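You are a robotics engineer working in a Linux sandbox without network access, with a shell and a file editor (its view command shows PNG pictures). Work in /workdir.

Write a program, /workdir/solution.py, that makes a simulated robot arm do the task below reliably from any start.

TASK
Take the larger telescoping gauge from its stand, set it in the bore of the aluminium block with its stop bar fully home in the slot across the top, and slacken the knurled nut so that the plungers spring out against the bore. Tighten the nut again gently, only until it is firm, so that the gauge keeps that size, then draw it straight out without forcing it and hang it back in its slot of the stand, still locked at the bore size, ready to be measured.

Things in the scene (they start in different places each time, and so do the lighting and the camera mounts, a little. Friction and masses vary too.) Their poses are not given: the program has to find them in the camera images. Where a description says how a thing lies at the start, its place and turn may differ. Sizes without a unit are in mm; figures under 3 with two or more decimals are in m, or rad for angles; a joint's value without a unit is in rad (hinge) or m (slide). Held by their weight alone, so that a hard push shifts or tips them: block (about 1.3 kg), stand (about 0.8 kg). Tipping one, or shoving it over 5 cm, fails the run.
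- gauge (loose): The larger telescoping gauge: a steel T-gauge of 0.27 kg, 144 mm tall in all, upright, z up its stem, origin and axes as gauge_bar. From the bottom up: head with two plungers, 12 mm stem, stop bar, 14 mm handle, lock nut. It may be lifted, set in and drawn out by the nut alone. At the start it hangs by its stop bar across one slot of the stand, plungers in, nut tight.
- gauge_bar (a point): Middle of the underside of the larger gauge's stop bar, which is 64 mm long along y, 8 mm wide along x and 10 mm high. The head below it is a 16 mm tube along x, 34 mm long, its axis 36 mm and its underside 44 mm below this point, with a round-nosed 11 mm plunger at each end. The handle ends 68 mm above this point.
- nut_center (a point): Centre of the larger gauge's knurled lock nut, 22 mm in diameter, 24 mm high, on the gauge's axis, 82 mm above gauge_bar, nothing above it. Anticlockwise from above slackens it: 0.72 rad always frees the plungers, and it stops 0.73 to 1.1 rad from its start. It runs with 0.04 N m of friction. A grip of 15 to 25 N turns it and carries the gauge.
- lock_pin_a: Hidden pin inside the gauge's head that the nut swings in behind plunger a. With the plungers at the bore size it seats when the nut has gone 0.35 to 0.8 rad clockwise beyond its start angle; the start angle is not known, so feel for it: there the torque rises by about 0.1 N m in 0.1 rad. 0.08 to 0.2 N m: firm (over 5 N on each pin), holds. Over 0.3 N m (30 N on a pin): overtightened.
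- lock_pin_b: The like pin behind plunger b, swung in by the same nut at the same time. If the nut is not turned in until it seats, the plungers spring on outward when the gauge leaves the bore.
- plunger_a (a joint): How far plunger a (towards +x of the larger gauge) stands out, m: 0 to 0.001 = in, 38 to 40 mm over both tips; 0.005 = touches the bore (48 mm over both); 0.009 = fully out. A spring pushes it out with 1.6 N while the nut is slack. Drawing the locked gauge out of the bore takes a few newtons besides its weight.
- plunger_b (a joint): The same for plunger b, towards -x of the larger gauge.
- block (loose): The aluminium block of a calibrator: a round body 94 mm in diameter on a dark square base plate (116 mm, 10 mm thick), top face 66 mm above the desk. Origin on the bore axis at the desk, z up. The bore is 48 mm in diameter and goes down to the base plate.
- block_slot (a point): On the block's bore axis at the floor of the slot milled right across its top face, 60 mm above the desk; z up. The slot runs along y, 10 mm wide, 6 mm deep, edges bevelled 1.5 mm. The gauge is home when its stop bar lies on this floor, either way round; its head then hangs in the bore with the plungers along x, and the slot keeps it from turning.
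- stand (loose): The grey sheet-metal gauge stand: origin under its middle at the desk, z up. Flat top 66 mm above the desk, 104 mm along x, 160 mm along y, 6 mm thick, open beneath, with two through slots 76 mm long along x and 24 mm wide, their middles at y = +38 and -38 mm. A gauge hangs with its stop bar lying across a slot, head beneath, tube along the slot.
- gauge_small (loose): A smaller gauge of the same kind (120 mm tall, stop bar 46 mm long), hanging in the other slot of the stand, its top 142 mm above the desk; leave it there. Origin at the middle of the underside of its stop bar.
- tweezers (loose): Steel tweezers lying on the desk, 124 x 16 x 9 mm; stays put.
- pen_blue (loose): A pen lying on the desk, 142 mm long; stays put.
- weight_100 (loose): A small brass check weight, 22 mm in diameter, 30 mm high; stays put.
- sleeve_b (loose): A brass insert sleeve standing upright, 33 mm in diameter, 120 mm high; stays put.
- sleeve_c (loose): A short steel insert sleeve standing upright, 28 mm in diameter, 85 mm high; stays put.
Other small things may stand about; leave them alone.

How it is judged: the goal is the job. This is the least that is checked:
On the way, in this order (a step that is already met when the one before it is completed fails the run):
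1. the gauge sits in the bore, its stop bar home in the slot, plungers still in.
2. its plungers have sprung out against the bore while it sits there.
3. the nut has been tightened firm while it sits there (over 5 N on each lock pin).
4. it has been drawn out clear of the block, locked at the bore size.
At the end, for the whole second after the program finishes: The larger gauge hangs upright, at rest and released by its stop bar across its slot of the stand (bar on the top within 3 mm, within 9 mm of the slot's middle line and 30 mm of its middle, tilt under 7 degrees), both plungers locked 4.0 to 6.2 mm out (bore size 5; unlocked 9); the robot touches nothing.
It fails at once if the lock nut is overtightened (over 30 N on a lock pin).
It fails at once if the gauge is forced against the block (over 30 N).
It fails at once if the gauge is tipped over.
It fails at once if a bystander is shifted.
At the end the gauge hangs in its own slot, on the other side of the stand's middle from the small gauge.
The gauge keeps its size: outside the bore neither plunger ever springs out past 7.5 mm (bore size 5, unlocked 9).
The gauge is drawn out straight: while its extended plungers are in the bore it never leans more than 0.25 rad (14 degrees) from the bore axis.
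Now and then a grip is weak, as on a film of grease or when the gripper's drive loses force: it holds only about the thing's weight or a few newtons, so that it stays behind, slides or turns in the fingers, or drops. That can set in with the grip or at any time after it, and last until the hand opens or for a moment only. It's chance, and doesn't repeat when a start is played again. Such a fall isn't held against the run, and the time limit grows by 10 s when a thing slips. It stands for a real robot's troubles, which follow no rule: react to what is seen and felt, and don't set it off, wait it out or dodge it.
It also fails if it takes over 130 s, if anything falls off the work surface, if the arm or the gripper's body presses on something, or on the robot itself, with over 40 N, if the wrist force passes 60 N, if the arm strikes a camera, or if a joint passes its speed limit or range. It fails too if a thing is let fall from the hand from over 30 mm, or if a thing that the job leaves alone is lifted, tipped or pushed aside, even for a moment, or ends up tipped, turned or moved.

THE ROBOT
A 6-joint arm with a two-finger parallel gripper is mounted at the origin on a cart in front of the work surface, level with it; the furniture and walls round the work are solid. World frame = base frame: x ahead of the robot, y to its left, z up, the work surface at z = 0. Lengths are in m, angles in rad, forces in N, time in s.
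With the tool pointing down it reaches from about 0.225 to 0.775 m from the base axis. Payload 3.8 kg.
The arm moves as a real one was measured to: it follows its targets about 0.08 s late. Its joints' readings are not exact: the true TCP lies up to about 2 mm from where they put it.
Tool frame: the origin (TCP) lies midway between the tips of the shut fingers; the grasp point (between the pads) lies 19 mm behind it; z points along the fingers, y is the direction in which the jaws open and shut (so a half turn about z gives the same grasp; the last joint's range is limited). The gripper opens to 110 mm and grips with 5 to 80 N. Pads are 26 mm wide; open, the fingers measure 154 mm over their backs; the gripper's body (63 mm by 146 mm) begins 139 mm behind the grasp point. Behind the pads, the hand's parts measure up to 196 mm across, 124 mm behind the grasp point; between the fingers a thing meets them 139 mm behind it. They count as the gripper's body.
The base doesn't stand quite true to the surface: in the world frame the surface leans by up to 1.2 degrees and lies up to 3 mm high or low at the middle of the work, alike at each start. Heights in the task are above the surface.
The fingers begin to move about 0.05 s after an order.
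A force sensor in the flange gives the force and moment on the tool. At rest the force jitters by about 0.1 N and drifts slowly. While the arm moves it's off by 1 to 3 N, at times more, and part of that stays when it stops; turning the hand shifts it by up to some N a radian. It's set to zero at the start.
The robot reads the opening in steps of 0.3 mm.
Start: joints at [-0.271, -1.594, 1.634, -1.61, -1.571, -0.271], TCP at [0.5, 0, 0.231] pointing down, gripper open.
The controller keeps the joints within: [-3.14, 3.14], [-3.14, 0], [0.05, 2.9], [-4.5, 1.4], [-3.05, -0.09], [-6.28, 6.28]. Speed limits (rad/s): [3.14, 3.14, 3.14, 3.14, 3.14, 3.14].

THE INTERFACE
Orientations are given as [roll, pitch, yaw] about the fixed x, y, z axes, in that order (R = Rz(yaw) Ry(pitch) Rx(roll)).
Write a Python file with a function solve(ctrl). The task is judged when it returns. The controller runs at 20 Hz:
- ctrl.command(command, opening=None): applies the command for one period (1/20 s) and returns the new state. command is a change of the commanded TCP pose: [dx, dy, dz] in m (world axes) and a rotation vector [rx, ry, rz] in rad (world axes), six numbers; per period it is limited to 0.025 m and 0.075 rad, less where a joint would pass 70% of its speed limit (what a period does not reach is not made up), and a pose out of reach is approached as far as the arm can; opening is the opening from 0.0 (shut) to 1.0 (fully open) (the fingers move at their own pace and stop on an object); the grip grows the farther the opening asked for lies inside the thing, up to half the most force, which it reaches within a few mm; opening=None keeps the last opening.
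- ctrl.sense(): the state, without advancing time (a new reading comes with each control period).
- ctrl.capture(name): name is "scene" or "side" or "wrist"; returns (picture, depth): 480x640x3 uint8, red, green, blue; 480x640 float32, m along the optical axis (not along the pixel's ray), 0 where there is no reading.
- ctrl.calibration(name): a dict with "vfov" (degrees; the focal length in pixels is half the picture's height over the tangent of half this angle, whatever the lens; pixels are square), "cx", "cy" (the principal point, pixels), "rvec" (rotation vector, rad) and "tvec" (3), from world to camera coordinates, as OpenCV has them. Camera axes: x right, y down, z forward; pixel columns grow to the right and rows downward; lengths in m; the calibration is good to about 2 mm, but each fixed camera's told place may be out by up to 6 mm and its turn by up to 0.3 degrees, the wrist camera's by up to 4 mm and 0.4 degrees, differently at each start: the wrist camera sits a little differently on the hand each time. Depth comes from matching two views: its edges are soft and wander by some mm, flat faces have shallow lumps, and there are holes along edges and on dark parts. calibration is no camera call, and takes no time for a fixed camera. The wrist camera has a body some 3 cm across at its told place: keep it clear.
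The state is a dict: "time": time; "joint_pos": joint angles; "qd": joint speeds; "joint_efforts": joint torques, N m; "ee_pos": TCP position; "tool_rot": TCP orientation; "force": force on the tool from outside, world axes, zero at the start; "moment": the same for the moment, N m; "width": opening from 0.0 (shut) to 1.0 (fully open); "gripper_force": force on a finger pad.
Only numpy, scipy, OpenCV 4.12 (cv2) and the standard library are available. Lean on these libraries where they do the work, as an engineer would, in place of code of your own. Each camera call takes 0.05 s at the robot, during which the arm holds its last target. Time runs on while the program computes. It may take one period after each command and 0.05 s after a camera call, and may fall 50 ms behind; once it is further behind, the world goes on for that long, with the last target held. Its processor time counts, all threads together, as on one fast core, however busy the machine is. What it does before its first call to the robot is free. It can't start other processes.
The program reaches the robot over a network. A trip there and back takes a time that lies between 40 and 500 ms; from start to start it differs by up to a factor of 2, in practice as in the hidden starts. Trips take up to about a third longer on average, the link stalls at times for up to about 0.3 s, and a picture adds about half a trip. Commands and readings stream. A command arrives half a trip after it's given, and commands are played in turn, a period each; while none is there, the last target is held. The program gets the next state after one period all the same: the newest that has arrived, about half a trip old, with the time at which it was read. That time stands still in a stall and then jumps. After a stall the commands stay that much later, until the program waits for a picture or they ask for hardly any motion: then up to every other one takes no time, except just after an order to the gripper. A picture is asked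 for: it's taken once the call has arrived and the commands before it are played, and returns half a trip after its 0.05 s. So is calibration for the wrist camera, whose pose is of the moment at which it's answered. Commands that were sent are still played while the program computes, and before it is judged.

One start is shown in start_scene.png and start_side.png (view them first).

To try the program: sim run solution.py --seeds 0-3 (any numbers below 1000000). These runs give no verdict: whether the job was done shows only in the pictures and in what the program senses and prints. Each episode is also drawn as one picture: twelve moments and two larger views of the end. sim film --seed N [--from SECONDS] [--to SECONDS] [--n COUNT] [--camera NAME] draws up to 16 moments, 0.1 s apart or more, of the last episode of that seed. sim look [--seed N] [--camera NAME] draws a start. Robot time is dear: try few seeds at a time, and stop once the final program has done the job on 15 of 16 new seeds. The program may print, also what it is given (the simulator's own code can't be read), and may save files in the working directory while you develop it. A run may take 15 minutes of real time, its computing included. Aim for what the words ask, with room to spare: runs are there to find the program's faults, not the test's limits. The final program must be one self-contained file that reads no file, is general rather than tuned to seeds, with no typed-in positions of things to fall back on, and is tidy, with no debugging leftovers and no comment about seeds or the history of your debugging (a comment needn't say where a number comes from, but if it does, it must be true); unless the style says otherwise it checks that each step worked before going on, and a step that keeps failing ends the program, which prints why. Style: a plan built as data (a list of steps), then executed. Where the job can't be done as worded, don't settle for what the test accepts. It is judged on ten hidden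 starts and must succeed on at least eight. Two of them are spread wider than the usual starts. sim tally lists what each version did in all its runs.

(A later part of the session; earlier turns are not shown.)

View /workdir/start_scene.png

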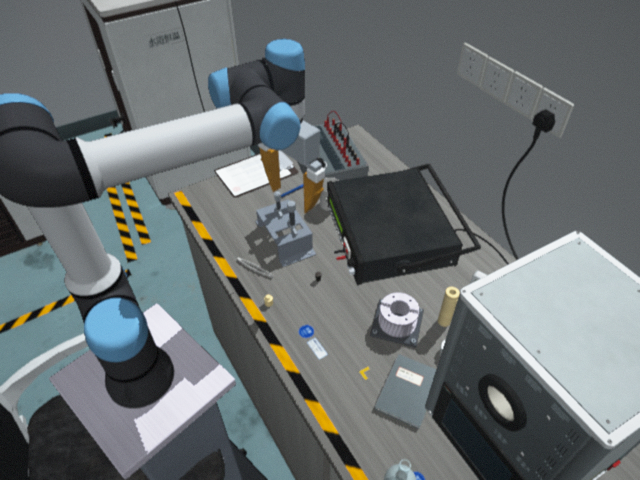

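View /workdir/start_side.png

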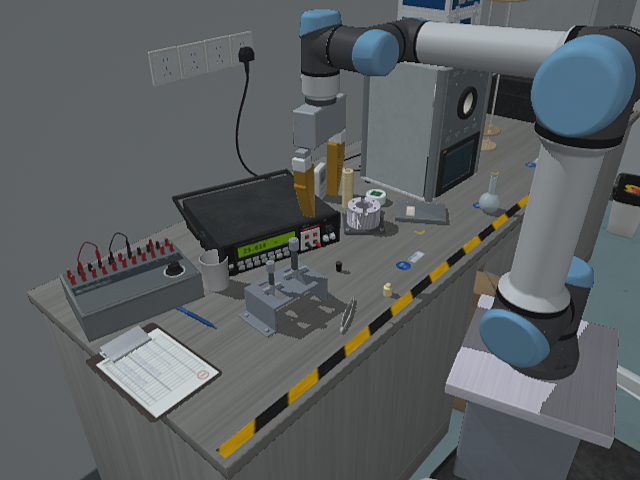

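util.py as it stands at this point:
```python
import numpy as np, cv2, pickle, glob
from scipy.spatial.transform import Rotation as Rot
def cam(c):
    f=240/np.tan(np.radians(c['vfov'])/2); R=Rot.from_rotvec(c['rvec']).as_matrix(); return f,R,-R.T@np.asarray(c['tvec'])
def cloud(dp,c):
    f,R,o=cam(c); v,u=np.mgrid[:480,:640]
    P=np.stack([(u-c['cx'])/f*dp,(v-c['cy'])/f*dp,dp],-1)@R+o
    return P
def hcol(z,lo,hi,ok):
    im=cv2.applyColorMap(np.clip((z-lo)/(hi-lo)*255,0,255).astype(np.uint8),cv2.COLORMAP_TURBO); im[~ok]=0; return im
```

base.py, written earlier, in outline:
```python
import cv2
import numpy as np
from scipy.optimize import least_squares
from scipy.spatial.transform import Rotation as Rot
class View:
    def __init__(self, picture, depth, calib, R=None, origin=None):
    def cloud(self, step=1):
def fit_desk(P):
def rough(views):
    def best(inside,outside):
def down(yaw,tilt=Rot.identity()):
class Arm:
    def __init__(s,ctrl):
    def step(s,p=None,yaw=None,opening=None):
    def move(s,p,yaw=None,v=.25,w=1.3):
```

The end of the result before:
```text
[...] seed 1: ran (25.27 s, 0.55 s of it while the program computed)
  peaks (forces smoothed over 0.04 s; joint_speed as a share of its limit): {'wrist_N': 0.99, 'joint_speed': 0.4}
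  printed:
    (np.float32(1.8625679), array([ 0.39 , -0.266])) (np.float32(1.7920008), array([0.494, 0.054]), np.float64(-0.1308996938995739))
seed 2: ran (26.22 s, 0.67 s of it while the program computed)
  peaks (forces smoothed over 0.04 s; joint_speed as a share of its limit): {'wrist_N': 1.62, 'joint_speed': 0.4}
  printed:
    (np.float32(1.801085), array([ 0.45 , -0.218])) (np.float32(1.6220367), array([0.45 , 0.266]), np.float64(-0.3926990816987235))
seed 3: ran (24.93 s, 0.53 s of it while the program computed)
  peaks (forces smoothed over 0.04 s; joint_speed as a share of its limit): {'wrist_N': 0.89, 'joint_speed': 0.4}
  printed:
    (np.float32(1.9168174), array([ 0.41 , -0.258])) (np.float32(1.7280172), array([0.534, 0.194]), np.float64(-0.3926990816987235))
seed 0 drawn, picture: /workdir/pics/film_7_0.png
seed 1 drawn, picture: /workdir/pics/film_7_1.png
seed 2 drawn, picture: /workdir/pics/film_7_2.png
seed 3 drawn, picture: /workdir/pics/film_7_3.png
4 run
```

```bash
cd /workdir; cat > v1.py <<'E'
from util import *
from base import *
import sys
for j,fn in enumerate(sorted(glob.glob('data/p1*'))):
  d=pickle.load(open(fn,'rb')); r=[]
  for n in ['b0','b1','b2','s0','s1','s2','shut']:
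    im,dp,c,s=d[n]; v=View(im,dp,c); T=Rot.from_euler('xyz',s['tool_rot'])
    print(n,fit_desk(v.cloud(3)).round(4),T.inv().apply(v.origin-s['ee_pos']).round(5),(T.inv()*Rot.from_matrix(v.R)).as_rotvec().round(4),s['force'].round(2),s['moment'].round(3))
    P=cloud(dp,c)
    if n in('b0','b1','s1','shut'): r.append(np.vstack([im[...,::-1],hcol(P[...,2],-.02,.2,dp>0)]))
  cv2.imwrite(f'm{j}.png',np.hstack(r[:3])); cv2.imwrite(f'shut{j}.png',r[3])
E
python3 v1.py
```

View /workdir/m0.png

View /workdir/m2.png

```text
b0 [ 0.0171  0.0108 -0.0073] [-0.08121 -0.02006 -0.22191] [-0.1959  0.1946 -1.5625] [-9.13  1.48  0.51] [0.015 0.049 0.16 ]
b1 [ 0.013   0.0117 -0.0054] [-0.08121 -0.02006 -0.22191] [-0.1959  0.1945 -1.5625] [0.88 0.36 0.05] [-0.002 -0.    -0.01 ]
b2 [ 0.0123  0.0077 -0.0061] [-0.08121 -0.02006 -0.22192] [-0.1959  0.1946 -1.5625] [ 2.05  9.47 -0.26] [ 0.049 -0.02  -0.018]
s0 [ 0.0103  0.0089 -0.0052] [-0.08121 -0.02006 -0.22191] [-0.1959  0.1945 -1.5625] [ 1.59  8.99 -0.51] [ 0.06  -0.005 -0.032]
s1 [ 0.0118  0.0127 -0.0063] [-0.08121 -0.02007 -0.22192] [-0.1959  0.1945 -1.5625] [-0.94 -0.32  0.14] [0.013 0.012 0.001]
s2 [ 0.0157  0.0111 -0.0082] [-0.08121 -0.02007 -0.22191] [-0.1959  0.1945 -1.5625] [-9.73  2.02 -0.56] [0.005 0.047 0.157]
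shut [ 0.0156  0.0113 -0.0081] [-0.08121 -0.02006 -0.22191] [-0.1959  0.1945 -1.5625] [-9.79  1.98 -0.45] [0.009 0.055 0.163]
b0 [ 0.0187  0.0108 -0.0081] [-0.08121 -0.02006 -0.22191] [-0.1959  0.1945 -1.5625] [-0.35 -2.61 -0.39] [-0.047  0.004  0.011]
b1 [ 0.0127  0.0132 -0.0049] [-0.08121 -0.02006 -0.22192] [-0.1959  0.1945 -1.5625] [ 0.14 -0.19 -0.77] [-0.006 -0.016  0.01 ]
b2 [ 0.0104  0.0075 -0.0054] [-0.08121 -0.02007 -0.22191] [-0.1959  0.1945 -1.5625] [-2.92 -0.25 -0.74] [-0.007  0.041 -0.019]
s0 [ 0.009   0.0108 -0.005 ] [-0.0812  -0.02007 -0.22191] [-0.1959  0.1945 -1.5625] [-2.46  0.16 -1.03] [ 0.009  0.037 -0.014]
s1 [ 0.0136  0.0179 -0.0084] [-0.0812  -0.02006 -0.22191] [-0.1959  0.1945 -1.5625] [ 0.24 -0.9  -0.21] [-0.009 -0.009  0.013]
s2 [ 0.0198  0.0154 -0.0112] [-0.08121 -0.02006 -0.22191] [-0.1959  0.1945 -1.5625] [-0.81 -2.76 -0.29] [-0.035  0.015 -0.005]
shut [ 0.0169  0.0096 -0.0092] [-0.08121 -0.02006 -0.22191] [-0.1959  0.1945 -1.5625] [-0.39 -2.87  0.05] [-0.039  0.012 -0.011]
b0 [ 0.0123  0.0089 -0.0061] [-0.08121 -0.02007 -0.22192] [-0.1959  0.1945 -1.5625] [-3.07 -1.58  0.09] [ 0.012 -0.029 -0.013]
b1 [ 0.0148  0.0072 -0.0075] [-0.08121 -0.02007 -0.22192] [-0.1959  0.1945 -1.5625] [-0.23 -0.17 -0.3 ] [-0.01  -0.002 -0.008]
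b2 [ 0.0166  0.0098 -0.0078] [-0.08121 -0.02007 -0.22192] [-0.1959  0.1945 -1.5625] [-0.19  2.88 -0.29] [-0.028 -0.01  -0.033]
s0 [ 0.0158  0.0115 -0.0089] [-0.08121 -0.02007 -0.22193] [-0.1959  0.1945 -1.5625] [-0.51  2.21 -0.01] [-0.025 -0.003 -0.033]
s1 [ 0.0156  0.0108 -0.0084] [-0.08121 -0.02007 -0.22192] [-0.1959  0.1945 -1.5625] [-0.09 -1.06  0.26] [ 0.016 -0.001  0.007]
s2 [ 0.0108  0.013  -0.0071] [-0.08121 -0.02007 -0.22192] [-0.1959  0.1945 -1.5625] [-3.85 -0.66 -0.29] [ 0.013 -0.032 -0.039]
shut [ 0.0095  0.0108 -0.0061] [-0.0812  -0.02007 -0.22192] [-0.1959  0.1945 -1.5625] [-4.08 -0.84 -0.06] [ 0.002 -0.02  -0.042]
b0 [ 0.0213  0.0105 -0.0075] [-0.08121 -0.02006 -0.22191] [-0.1959  0.1945 -1.5625] [  6.95 -11.01  -0.41] [-0.375 -0.263  0.085]
b1 [ 0.0135  0.0156 -0.0022] [-0.08121 -0.02006 -0.22192] [-0.1959  0.1945 -1.5625] [ 0.66  0.9  -0.98] [ 0.041 -0.018 -0.006]
b2 [ 0.0085  0.008  -0.002 ] [-0.08121 -0.02006 -0.22192] [-0.1959  0.1945 -1.5625] [-11.86  -7.58   0.15] [-0.252  0.396 -0.099]
s0 [ 0.0064  0.0089 -0.0014] [-0.08121 -0.02006 -0.22191] [-0.1959  0.1945 -1.5625] [-11.99  -8.28  -0.18] [-0.275  0.395 -0.11 ]
s1 [ 0.0117  0.0169 -0.0048] [-0.08121 -0.02006 -0.22191] [-0.1959  0.1945 -1.5625] [-0.28 -0.64 -0.9 ] [-0.011  0.008  0.004]
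s2 [ 0.0198  0.0118 -0.0084] [-0.08121 -0.02006 -0.22191] [-0.1959  0.1946 -1.5625] [  7.57 -11.98  -0.53] [-0.41  -0.263  0.086]
shut [ 0.0191  0.0112 -0.0081] [-0.08121 -0.02006 -0.22191] [-0.1959  0.1945 -1.5625] [  7.48 -11.73  -0.47] [-0.406 -0.277  0.093]
```

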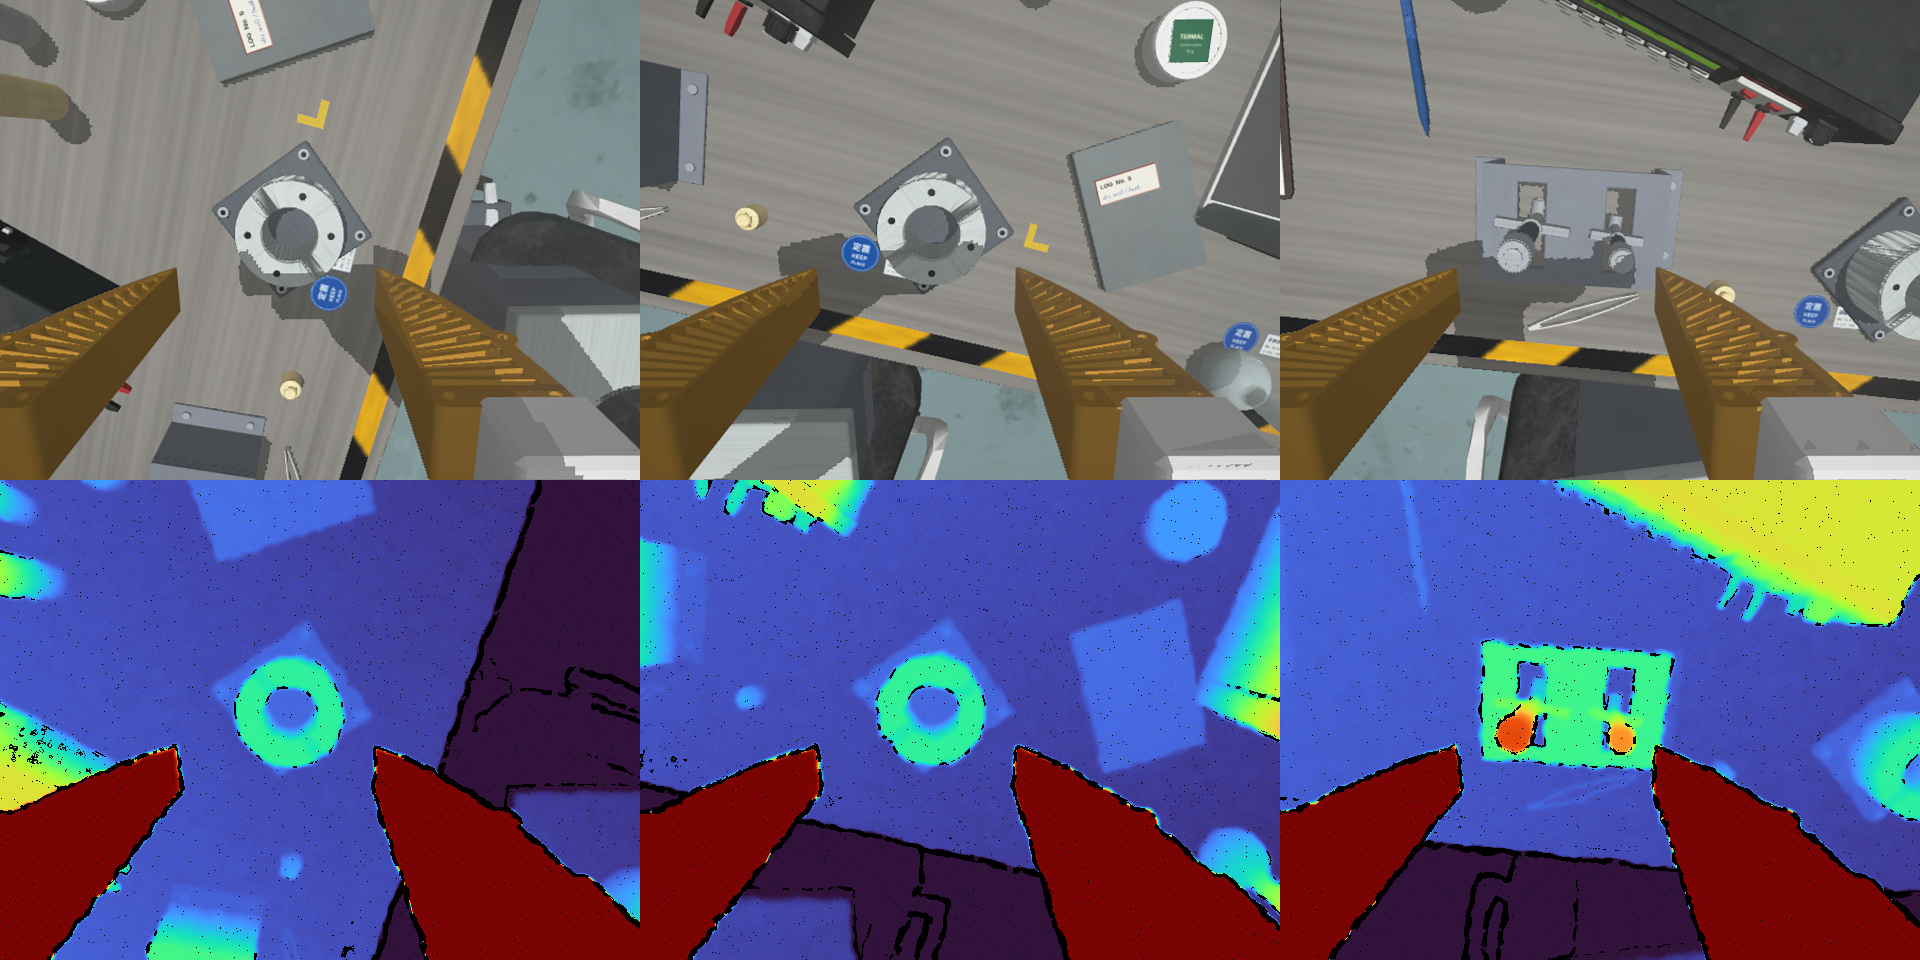

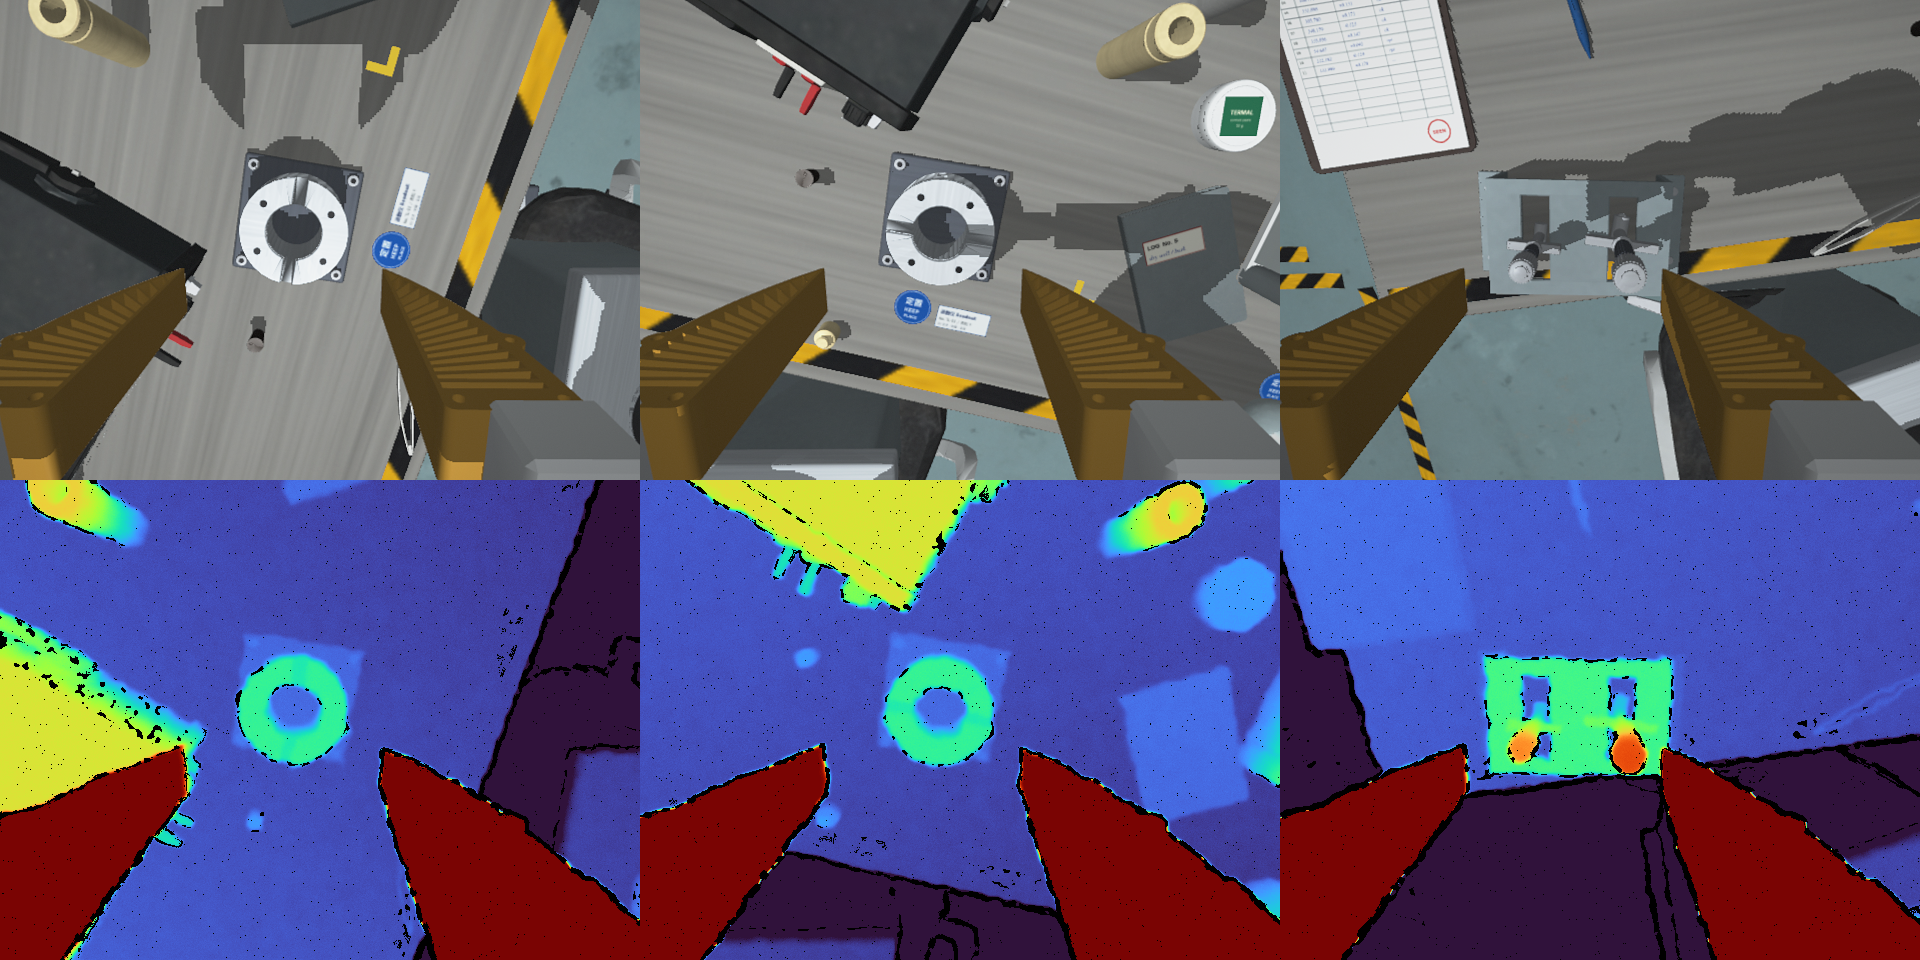

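```bash
cd /workdir; cat >> util.py <<'E'
def plot(series,w=900,h=220,title=''):
    im=np.full((h,w,3),255,np.uint8)
    X=np.concatenate([np.asarray(s[0],float) for s in series]);Y=np.concatenate([np.asarray(s[1],float) for s in series])
    x0,x1,y0,y1=X.min(),X.max()+1e-9,Y.min(),Y.max()+1e-9
    for t in np.linspace(0,1,5):
        yy=int(h-20-t*(h-40)); cv2.line(im,(60,yy),(w,yy),(220,220,220)); cv2.putText(im,f'{y0+t*(y1-y0):.3f}',(0,yy),0,.4,(0,0,0))
    for t in np.linspace(0,1,9):
        xx=int(60+t*(w-100)); cv2.line(im,(xx,20),(xx,h-20),(220,220,220)); cv2.putText(im,f'{x0+t*(x1-x0):.2f}',(xx-15,h-5),0,.4,(0,0,0))
    for (x,y),c in zip(series,[(0,0,255),(0,150,0),(255,0,0),(0,0,0),(200,0,200)]):
        p=np.c_[60+(np.asarray(x)-x0)/(x1-x0)*(w-100),h-20-(np.asarray(y)-y0)/(y1-y0)*(h-40)].astype(np.int32); cv2.polylines(im,[p],False,c,1,cv2.LINE_AA)
    cv2.putText(im,title,(70,14),0,.5,(0,0,0)); return im
E
python3 -c "
from util import *
R=[];Z=[]
for fn in sorted(glob.glob('data/p1*')):
  d=pickle.load(open(fn,'rb')); L=d['log']; t=[l[0]['time'] for l in L]; M=np.array([l[0]['moment'] for l in L]);F=np.array([l[0]['force'] for l in L]); q=np.array([l[0]['joint_pos'] for l in L])
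  R.append(np.hstack([plot([(t,F[:,2])],600,title='Fz'),plot([(t,M[:,2])],600,title='Mz t'),plot([(q[:,5],M[:,2])],600,title='Mz q6')]))
  Z.append(np.hstack([cv2.resize(d['b1'][0][160:300,230:370,::-1],None,fx=3,fy=3,interpolation=0),cv2.resize(d['s1'][0][160:300,190:390,::-1],None,fx=3,fy=3,interpolation=0),cv2.resize(d['s0'][0][160:300,200:400,::-1],None,fx=3,fy=3,interpolation=0)]))
cv2.imwrite('m.png',np.vstack(R));cv2.imwrite('z.png',np.vstack(Z))
"
```

View /workdir/m.png

View /workdir/z.png

View /workdir/shut0.png

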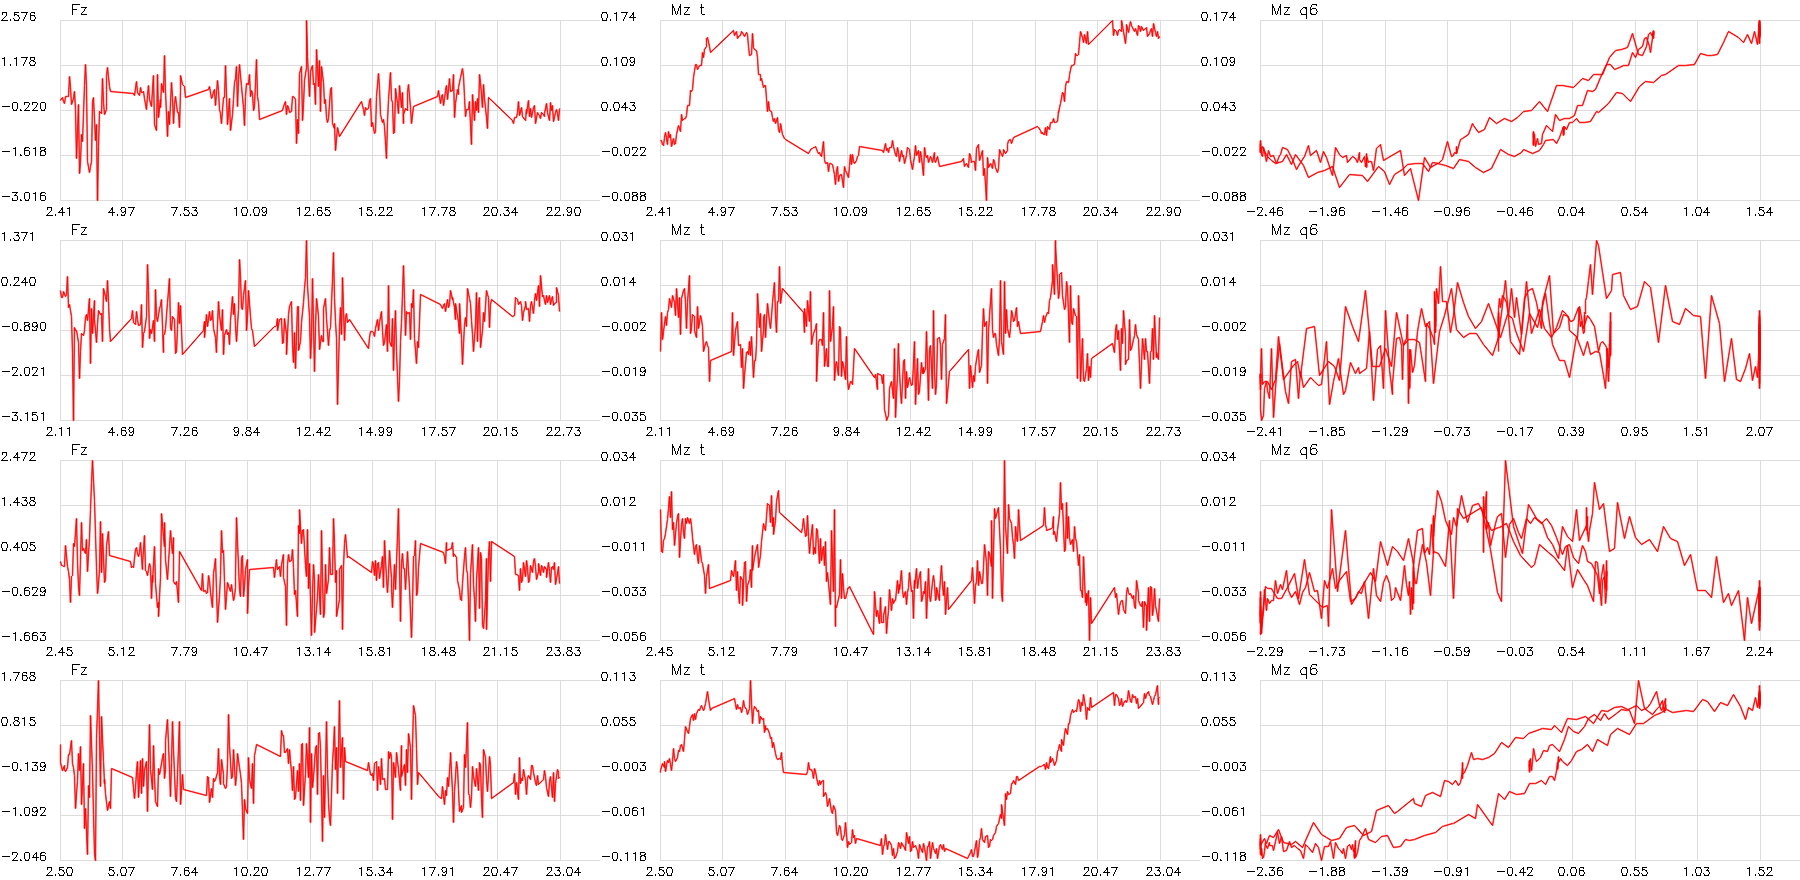

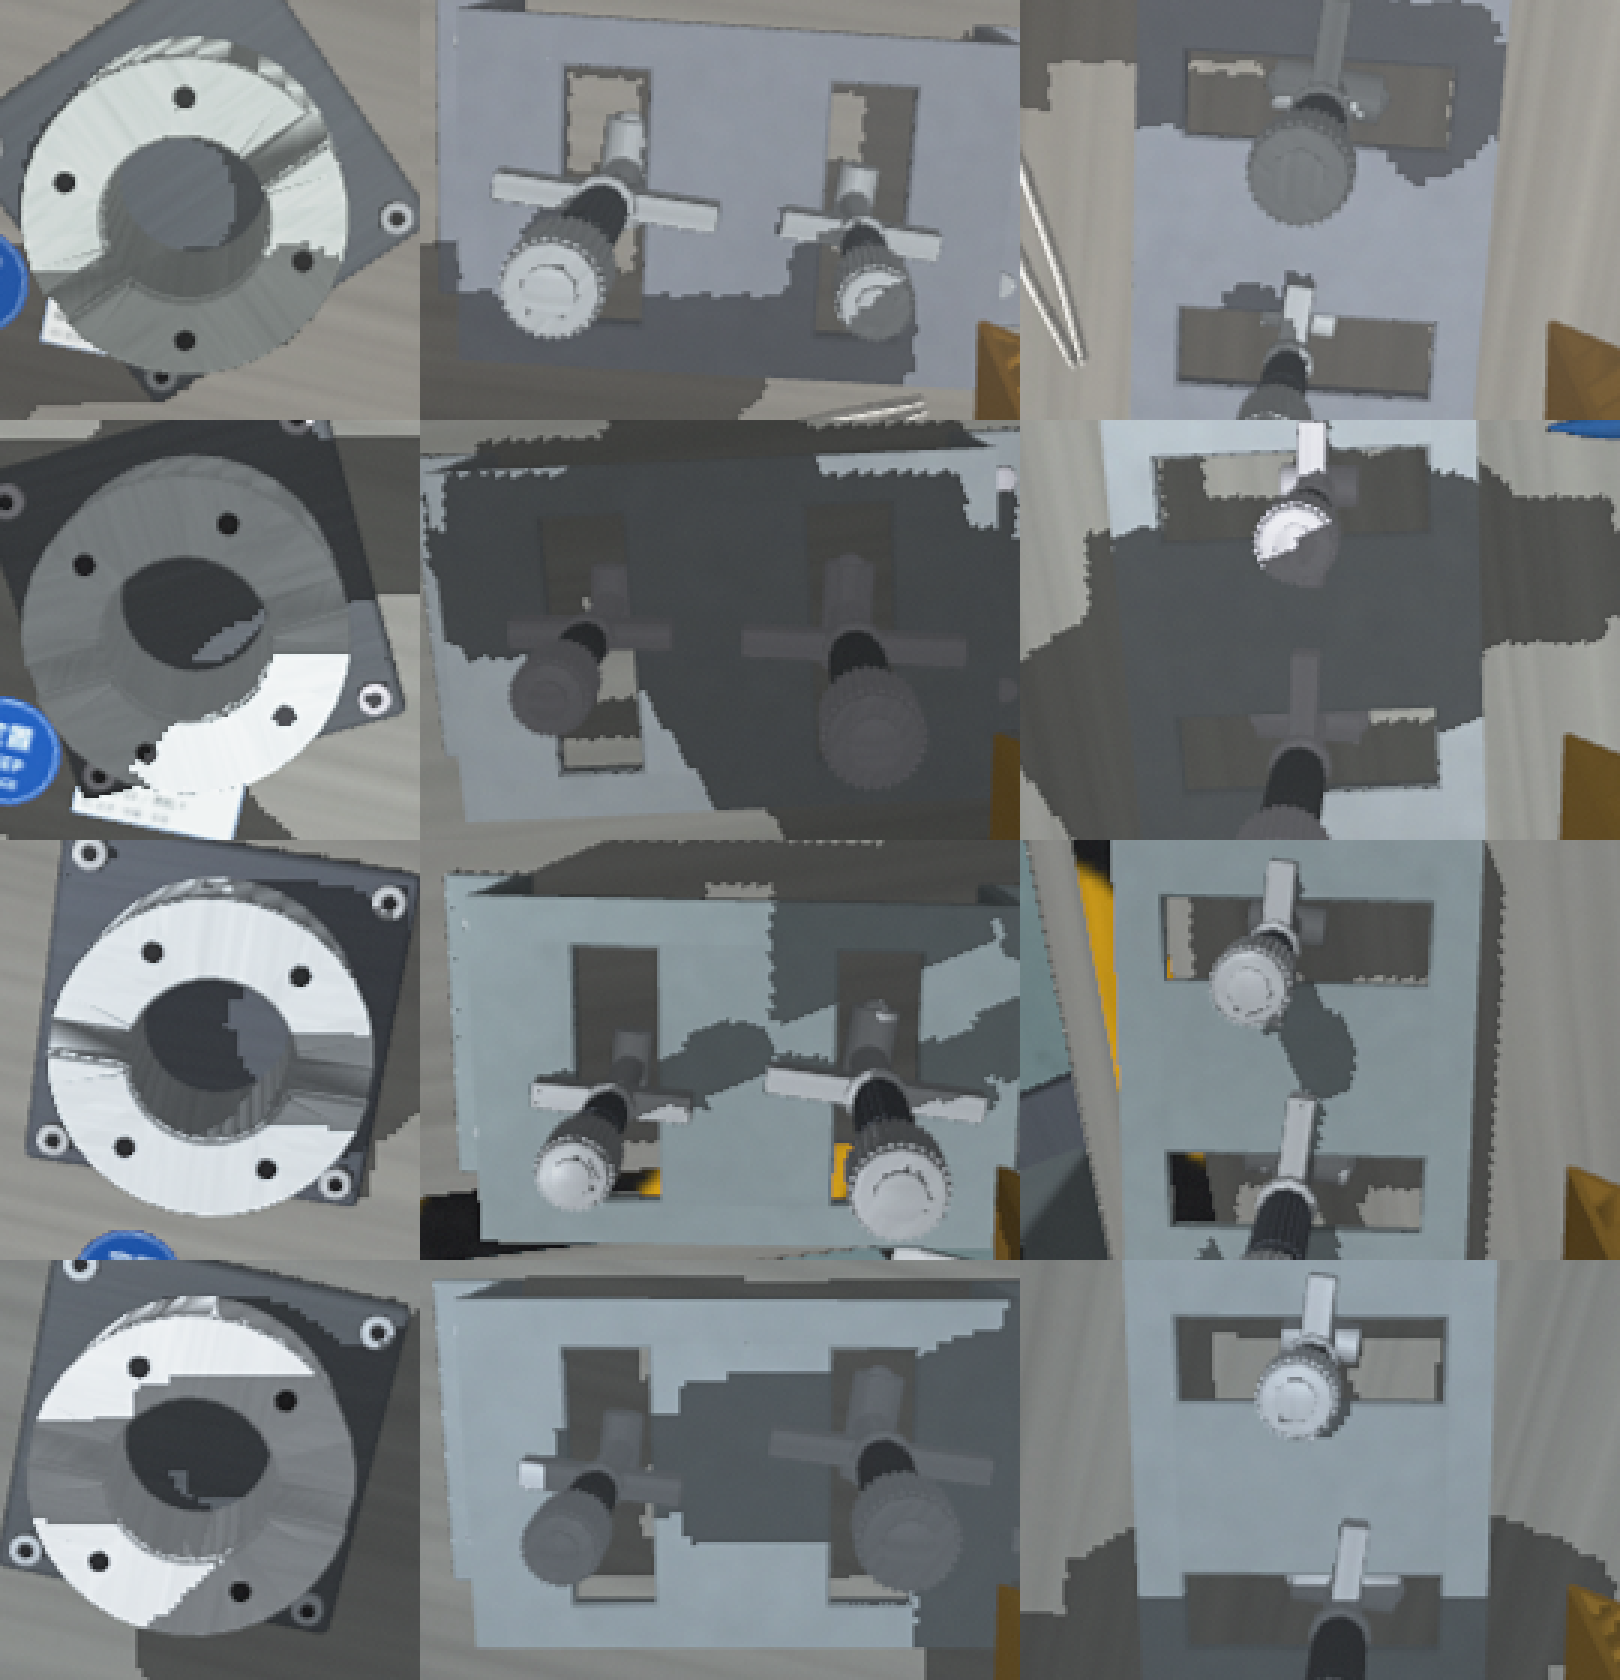

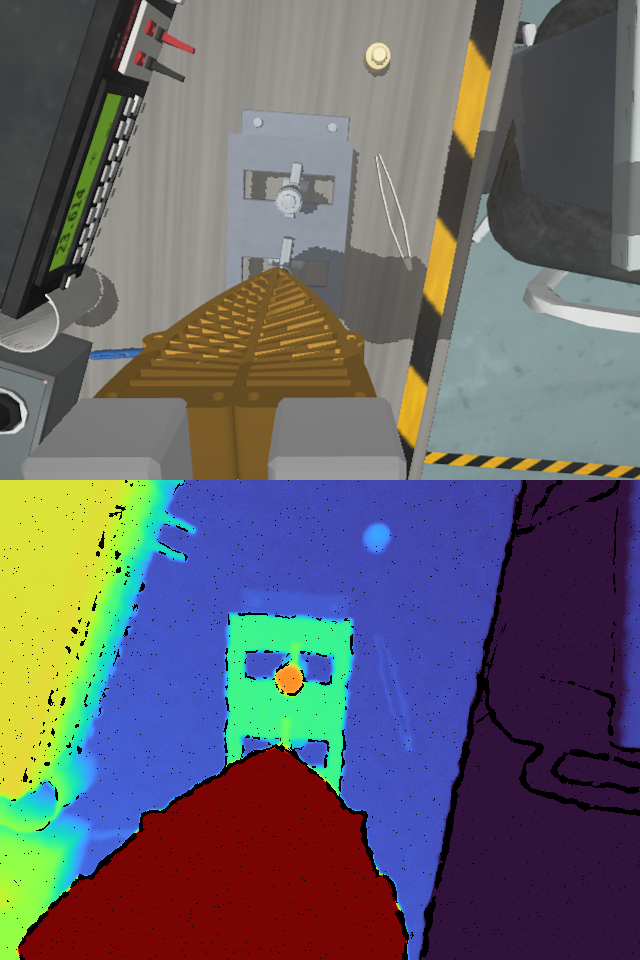

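```bash
cd /workdir; cat > t2.py <<'E'
from base import *
from util import hcol
import pickle,glob
def ortho(v,z,c,half=.06,res=.00025,k=None):
    g=np.arange(-half,half+1e-9,res); x,y=np.meshgrid(c[0]+g,c[1]+g,indexing='ij')
    P=np.stack([x,y,z+k[0]*x+k[1]*y+k[2]],-1); Q=(P-v.origin)@v.R
    uv=(Q[...,:2]/Q[...,2:]*v.f+v.c).astype(np.float32)
    return cv2.remap(v.picture,uv,None,cv2.INTER_CUBIC)
O=[]
for fn in sorted(glob.glob('data/p1*')):
  d=pickle.load(open(fn,'rb')); 
  for n in ('b0','b1','b2'):
    v=View(*d[n][:3]); P=v.cloud(); k=fit_desk(P); h=P[:,2]-P[:,:2]@k[:2]-k[2]; c=d[n][3]['ee_pos'][:2]
    r=np.hypot(*(P[:,:2]-c).T); c=P[(r<.06)&(abs(h-.066)<.008),:2].mean(0); r=np.hypot(*(P[:,:2]-c).T); z=np.median(h[(r>.03)&(r<.042)&(abs(h-.066)<.008)])
    o=ortho(v,z,c,k=k); g=cv2.cvtColor(o,cv2.COLOR_RGB2GRAY); L=np.log(g+10.).astype(np.float32)
    bh=cv2.morphologyEx(L,cv2.MORPH_BLACKHAT,cv2.getStructuringElement(2,(37,37)))
    N,lab,st,cen=cv2.connectedComponentsWithStats((bh>.4).astype(np.uint8)); cen=(cen-240)*.25
    ok=[i for i in range(1,N) if 30<np.hypot(*cen[i])<42 and 250<st[i,4]<900]
    cc=cen[ok].mean(0); q=cen[ok]-cc
    print(n,round(z,4),(c*1000).round(1),(c*1000+cc).round(1),np.hypot(*q.T).round(2),np.sort(np.degrees(np.arctan2(q[:,1],q[:,0]))).round(1),(np.sqrt(st[ok,4]/np.pi)/4).round(2))
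  for n in ('s0','s1','s2'):
    v=View(*d[n][:3]); P=v.cloud(); k=fit_desk(P); h=P[:,2]-P[:,:2]@k[:2]-k[2]; c=d[n][3]['ee_pos'][:2]
    r=np.hypot(*(P[:,:2]-c).T); s=(r<.08)&(h>.153)&(h<.17)
    if s.sum()<20: print('none'); continue
    c=P[s,:2].mean(0); r=np.hypot(*(P[:,:2]-c).T); print(n,(c*1000).round(1),np.median(h[(r<.006)&(h>.15)]),np.median(h[(r<.06)&(abs(h-.066)<.005)]))
    O.append(np.vstack([ortho(v,.16,c,.02,.00025/2,k),ortho(v,.076,c,.04,.00025,k)]))
cv2.imwrite('z.png',np.vstack([np.hstack(O[:6]),np.hstack(O[-6:])])[...,::-1])
E
python3 t2.py
```

View /workdir/z.png

```text
b0 0.0659 [ 396.3 -264.8] [ 390.4 -260.9] [40.85 30.85 42.12 34.17 32.46] [-149.1  -78.7   10.3   77.9  150.8] [3.16 3.13 3.06 2.63 3.17]
b1 0.0659 [ 391.4 -261.8] [ 391.2 -264.3] [35.9  35.92 35.88 35.94] [-160.9  -89.1   19.    90.8] [3.11 3.08 3.13 3.15]
b2 0.0659 [ 387.3 -266.9] [ 385.1 -266.6] [35.86 35.88 35.87 35.9 ] [-160.9  -89.1   19.    90.9] [3.18 3.17 3.08 3.13]
s0 [502.3  83.3] 0.16158486827252425 0.06587840174983975
s1 [504.1  87.8] 0.16146674409416686 0.0659552565017191
s2 [507.8  83.6] 0.16100039741104638 0.06592908455040097
b0 0.0661 [ 412.8 -257.5] [ 406.7 -256.5] [41.16 30.76 35.65 42.49 32.59] [-129.4  -59.3   29.2   96.1  170.2] [3.16 2.76 3.31 3.13 3.12]
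b1 0.066 [ 412.1 -253.9] [ 411.7 -257. ] [35.87 36.11 36.04 36.01] [-141.6  -70.1   38.2  109.9] [3.14 3.22 3.13 3.13]
b2 0.0661 [ 408.6 -255. ] [ 406.  -254.8] [35.95 35.93 35.95 36.03] [-141.8  -70.2   38.1  109.9] [3.17 3.05 3.09 3.14]
s0 [518.5 164.7] 0.16135890984822332 0.0658925157429929
s1 [520.6 163.7] 0.16135941781340807 0.06570324969222249
s2 [520.8 162.3] 0.16159714965466093 0.06572345322303258
b0 0.0657 [ 452.8 -219.7] [ 454.  -220.7] [35.12 36.11 39.21 37.8  36.38 37.51 35.56 36.37] [-177.8 -165.9 -115.6  -43.4    2.3   12.7   62.8  134.2] [3.05 3.01 3.78 2.51 2.89 3.5  3.08 3.07]
b1 0.0657 [ 450.7 -220.7] [ 457.4 -220.7] [41.3  32.58 30.93 40.25 31.19] [-124.5  -56.6   15.    74.2  144.8] [3.16 3.16 3.37 3.12 3.11]
b2 0.0657 [ 451.8 -223. ] [ 463.1 -220.6] [44.82 29.61 26.31 28.17 45.26 30.19] [-130.8  -65.9    0.3   15.3   85.1  149. ] [3.18 3.11 2.26 3.32 3.15 3.16]
s0 [428.8 231.1] 0.16036081617689463 0.06555236286153114
s1 [427.5 235.7] 0.1602571464214155 0.06547108668817803
s2 [430.5 234.4] 0.16080101671021235 0.06555251765670732
b0 0.0657 [ 482.2 -292. ] [ 484.5 -292.6] [35.71 35.76 35.74 35.67] [-112.9  -41.    67.2  138.9] [3.16 3.01 3.05 3.04]
b1 0.0657 [ 479.7 -291.9] [ 479.8 -294.2] [35.73 35.79 35.73 35.79] [-112.9  -41.1   67.2  139. ] [3.18 3.1  3.14 3.12]
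b2 0.0657 [ 479.8 -293.8] [ 485.9 -291.5] [41.83 32.05 34.56 41.   30.93] [-122.   -54.3   17.    79.6  149.2] [3.14 3.12 2.38 3.16 3.14]
s0 [514.7  65.4] 0.1602346710176373 0.0657068905519317
s1 [513.1  66.4] 0.1609146646789034 0.06572159595761268
s2 [514.   66.1] 0.16095759266113768 0.06571224984699862
```

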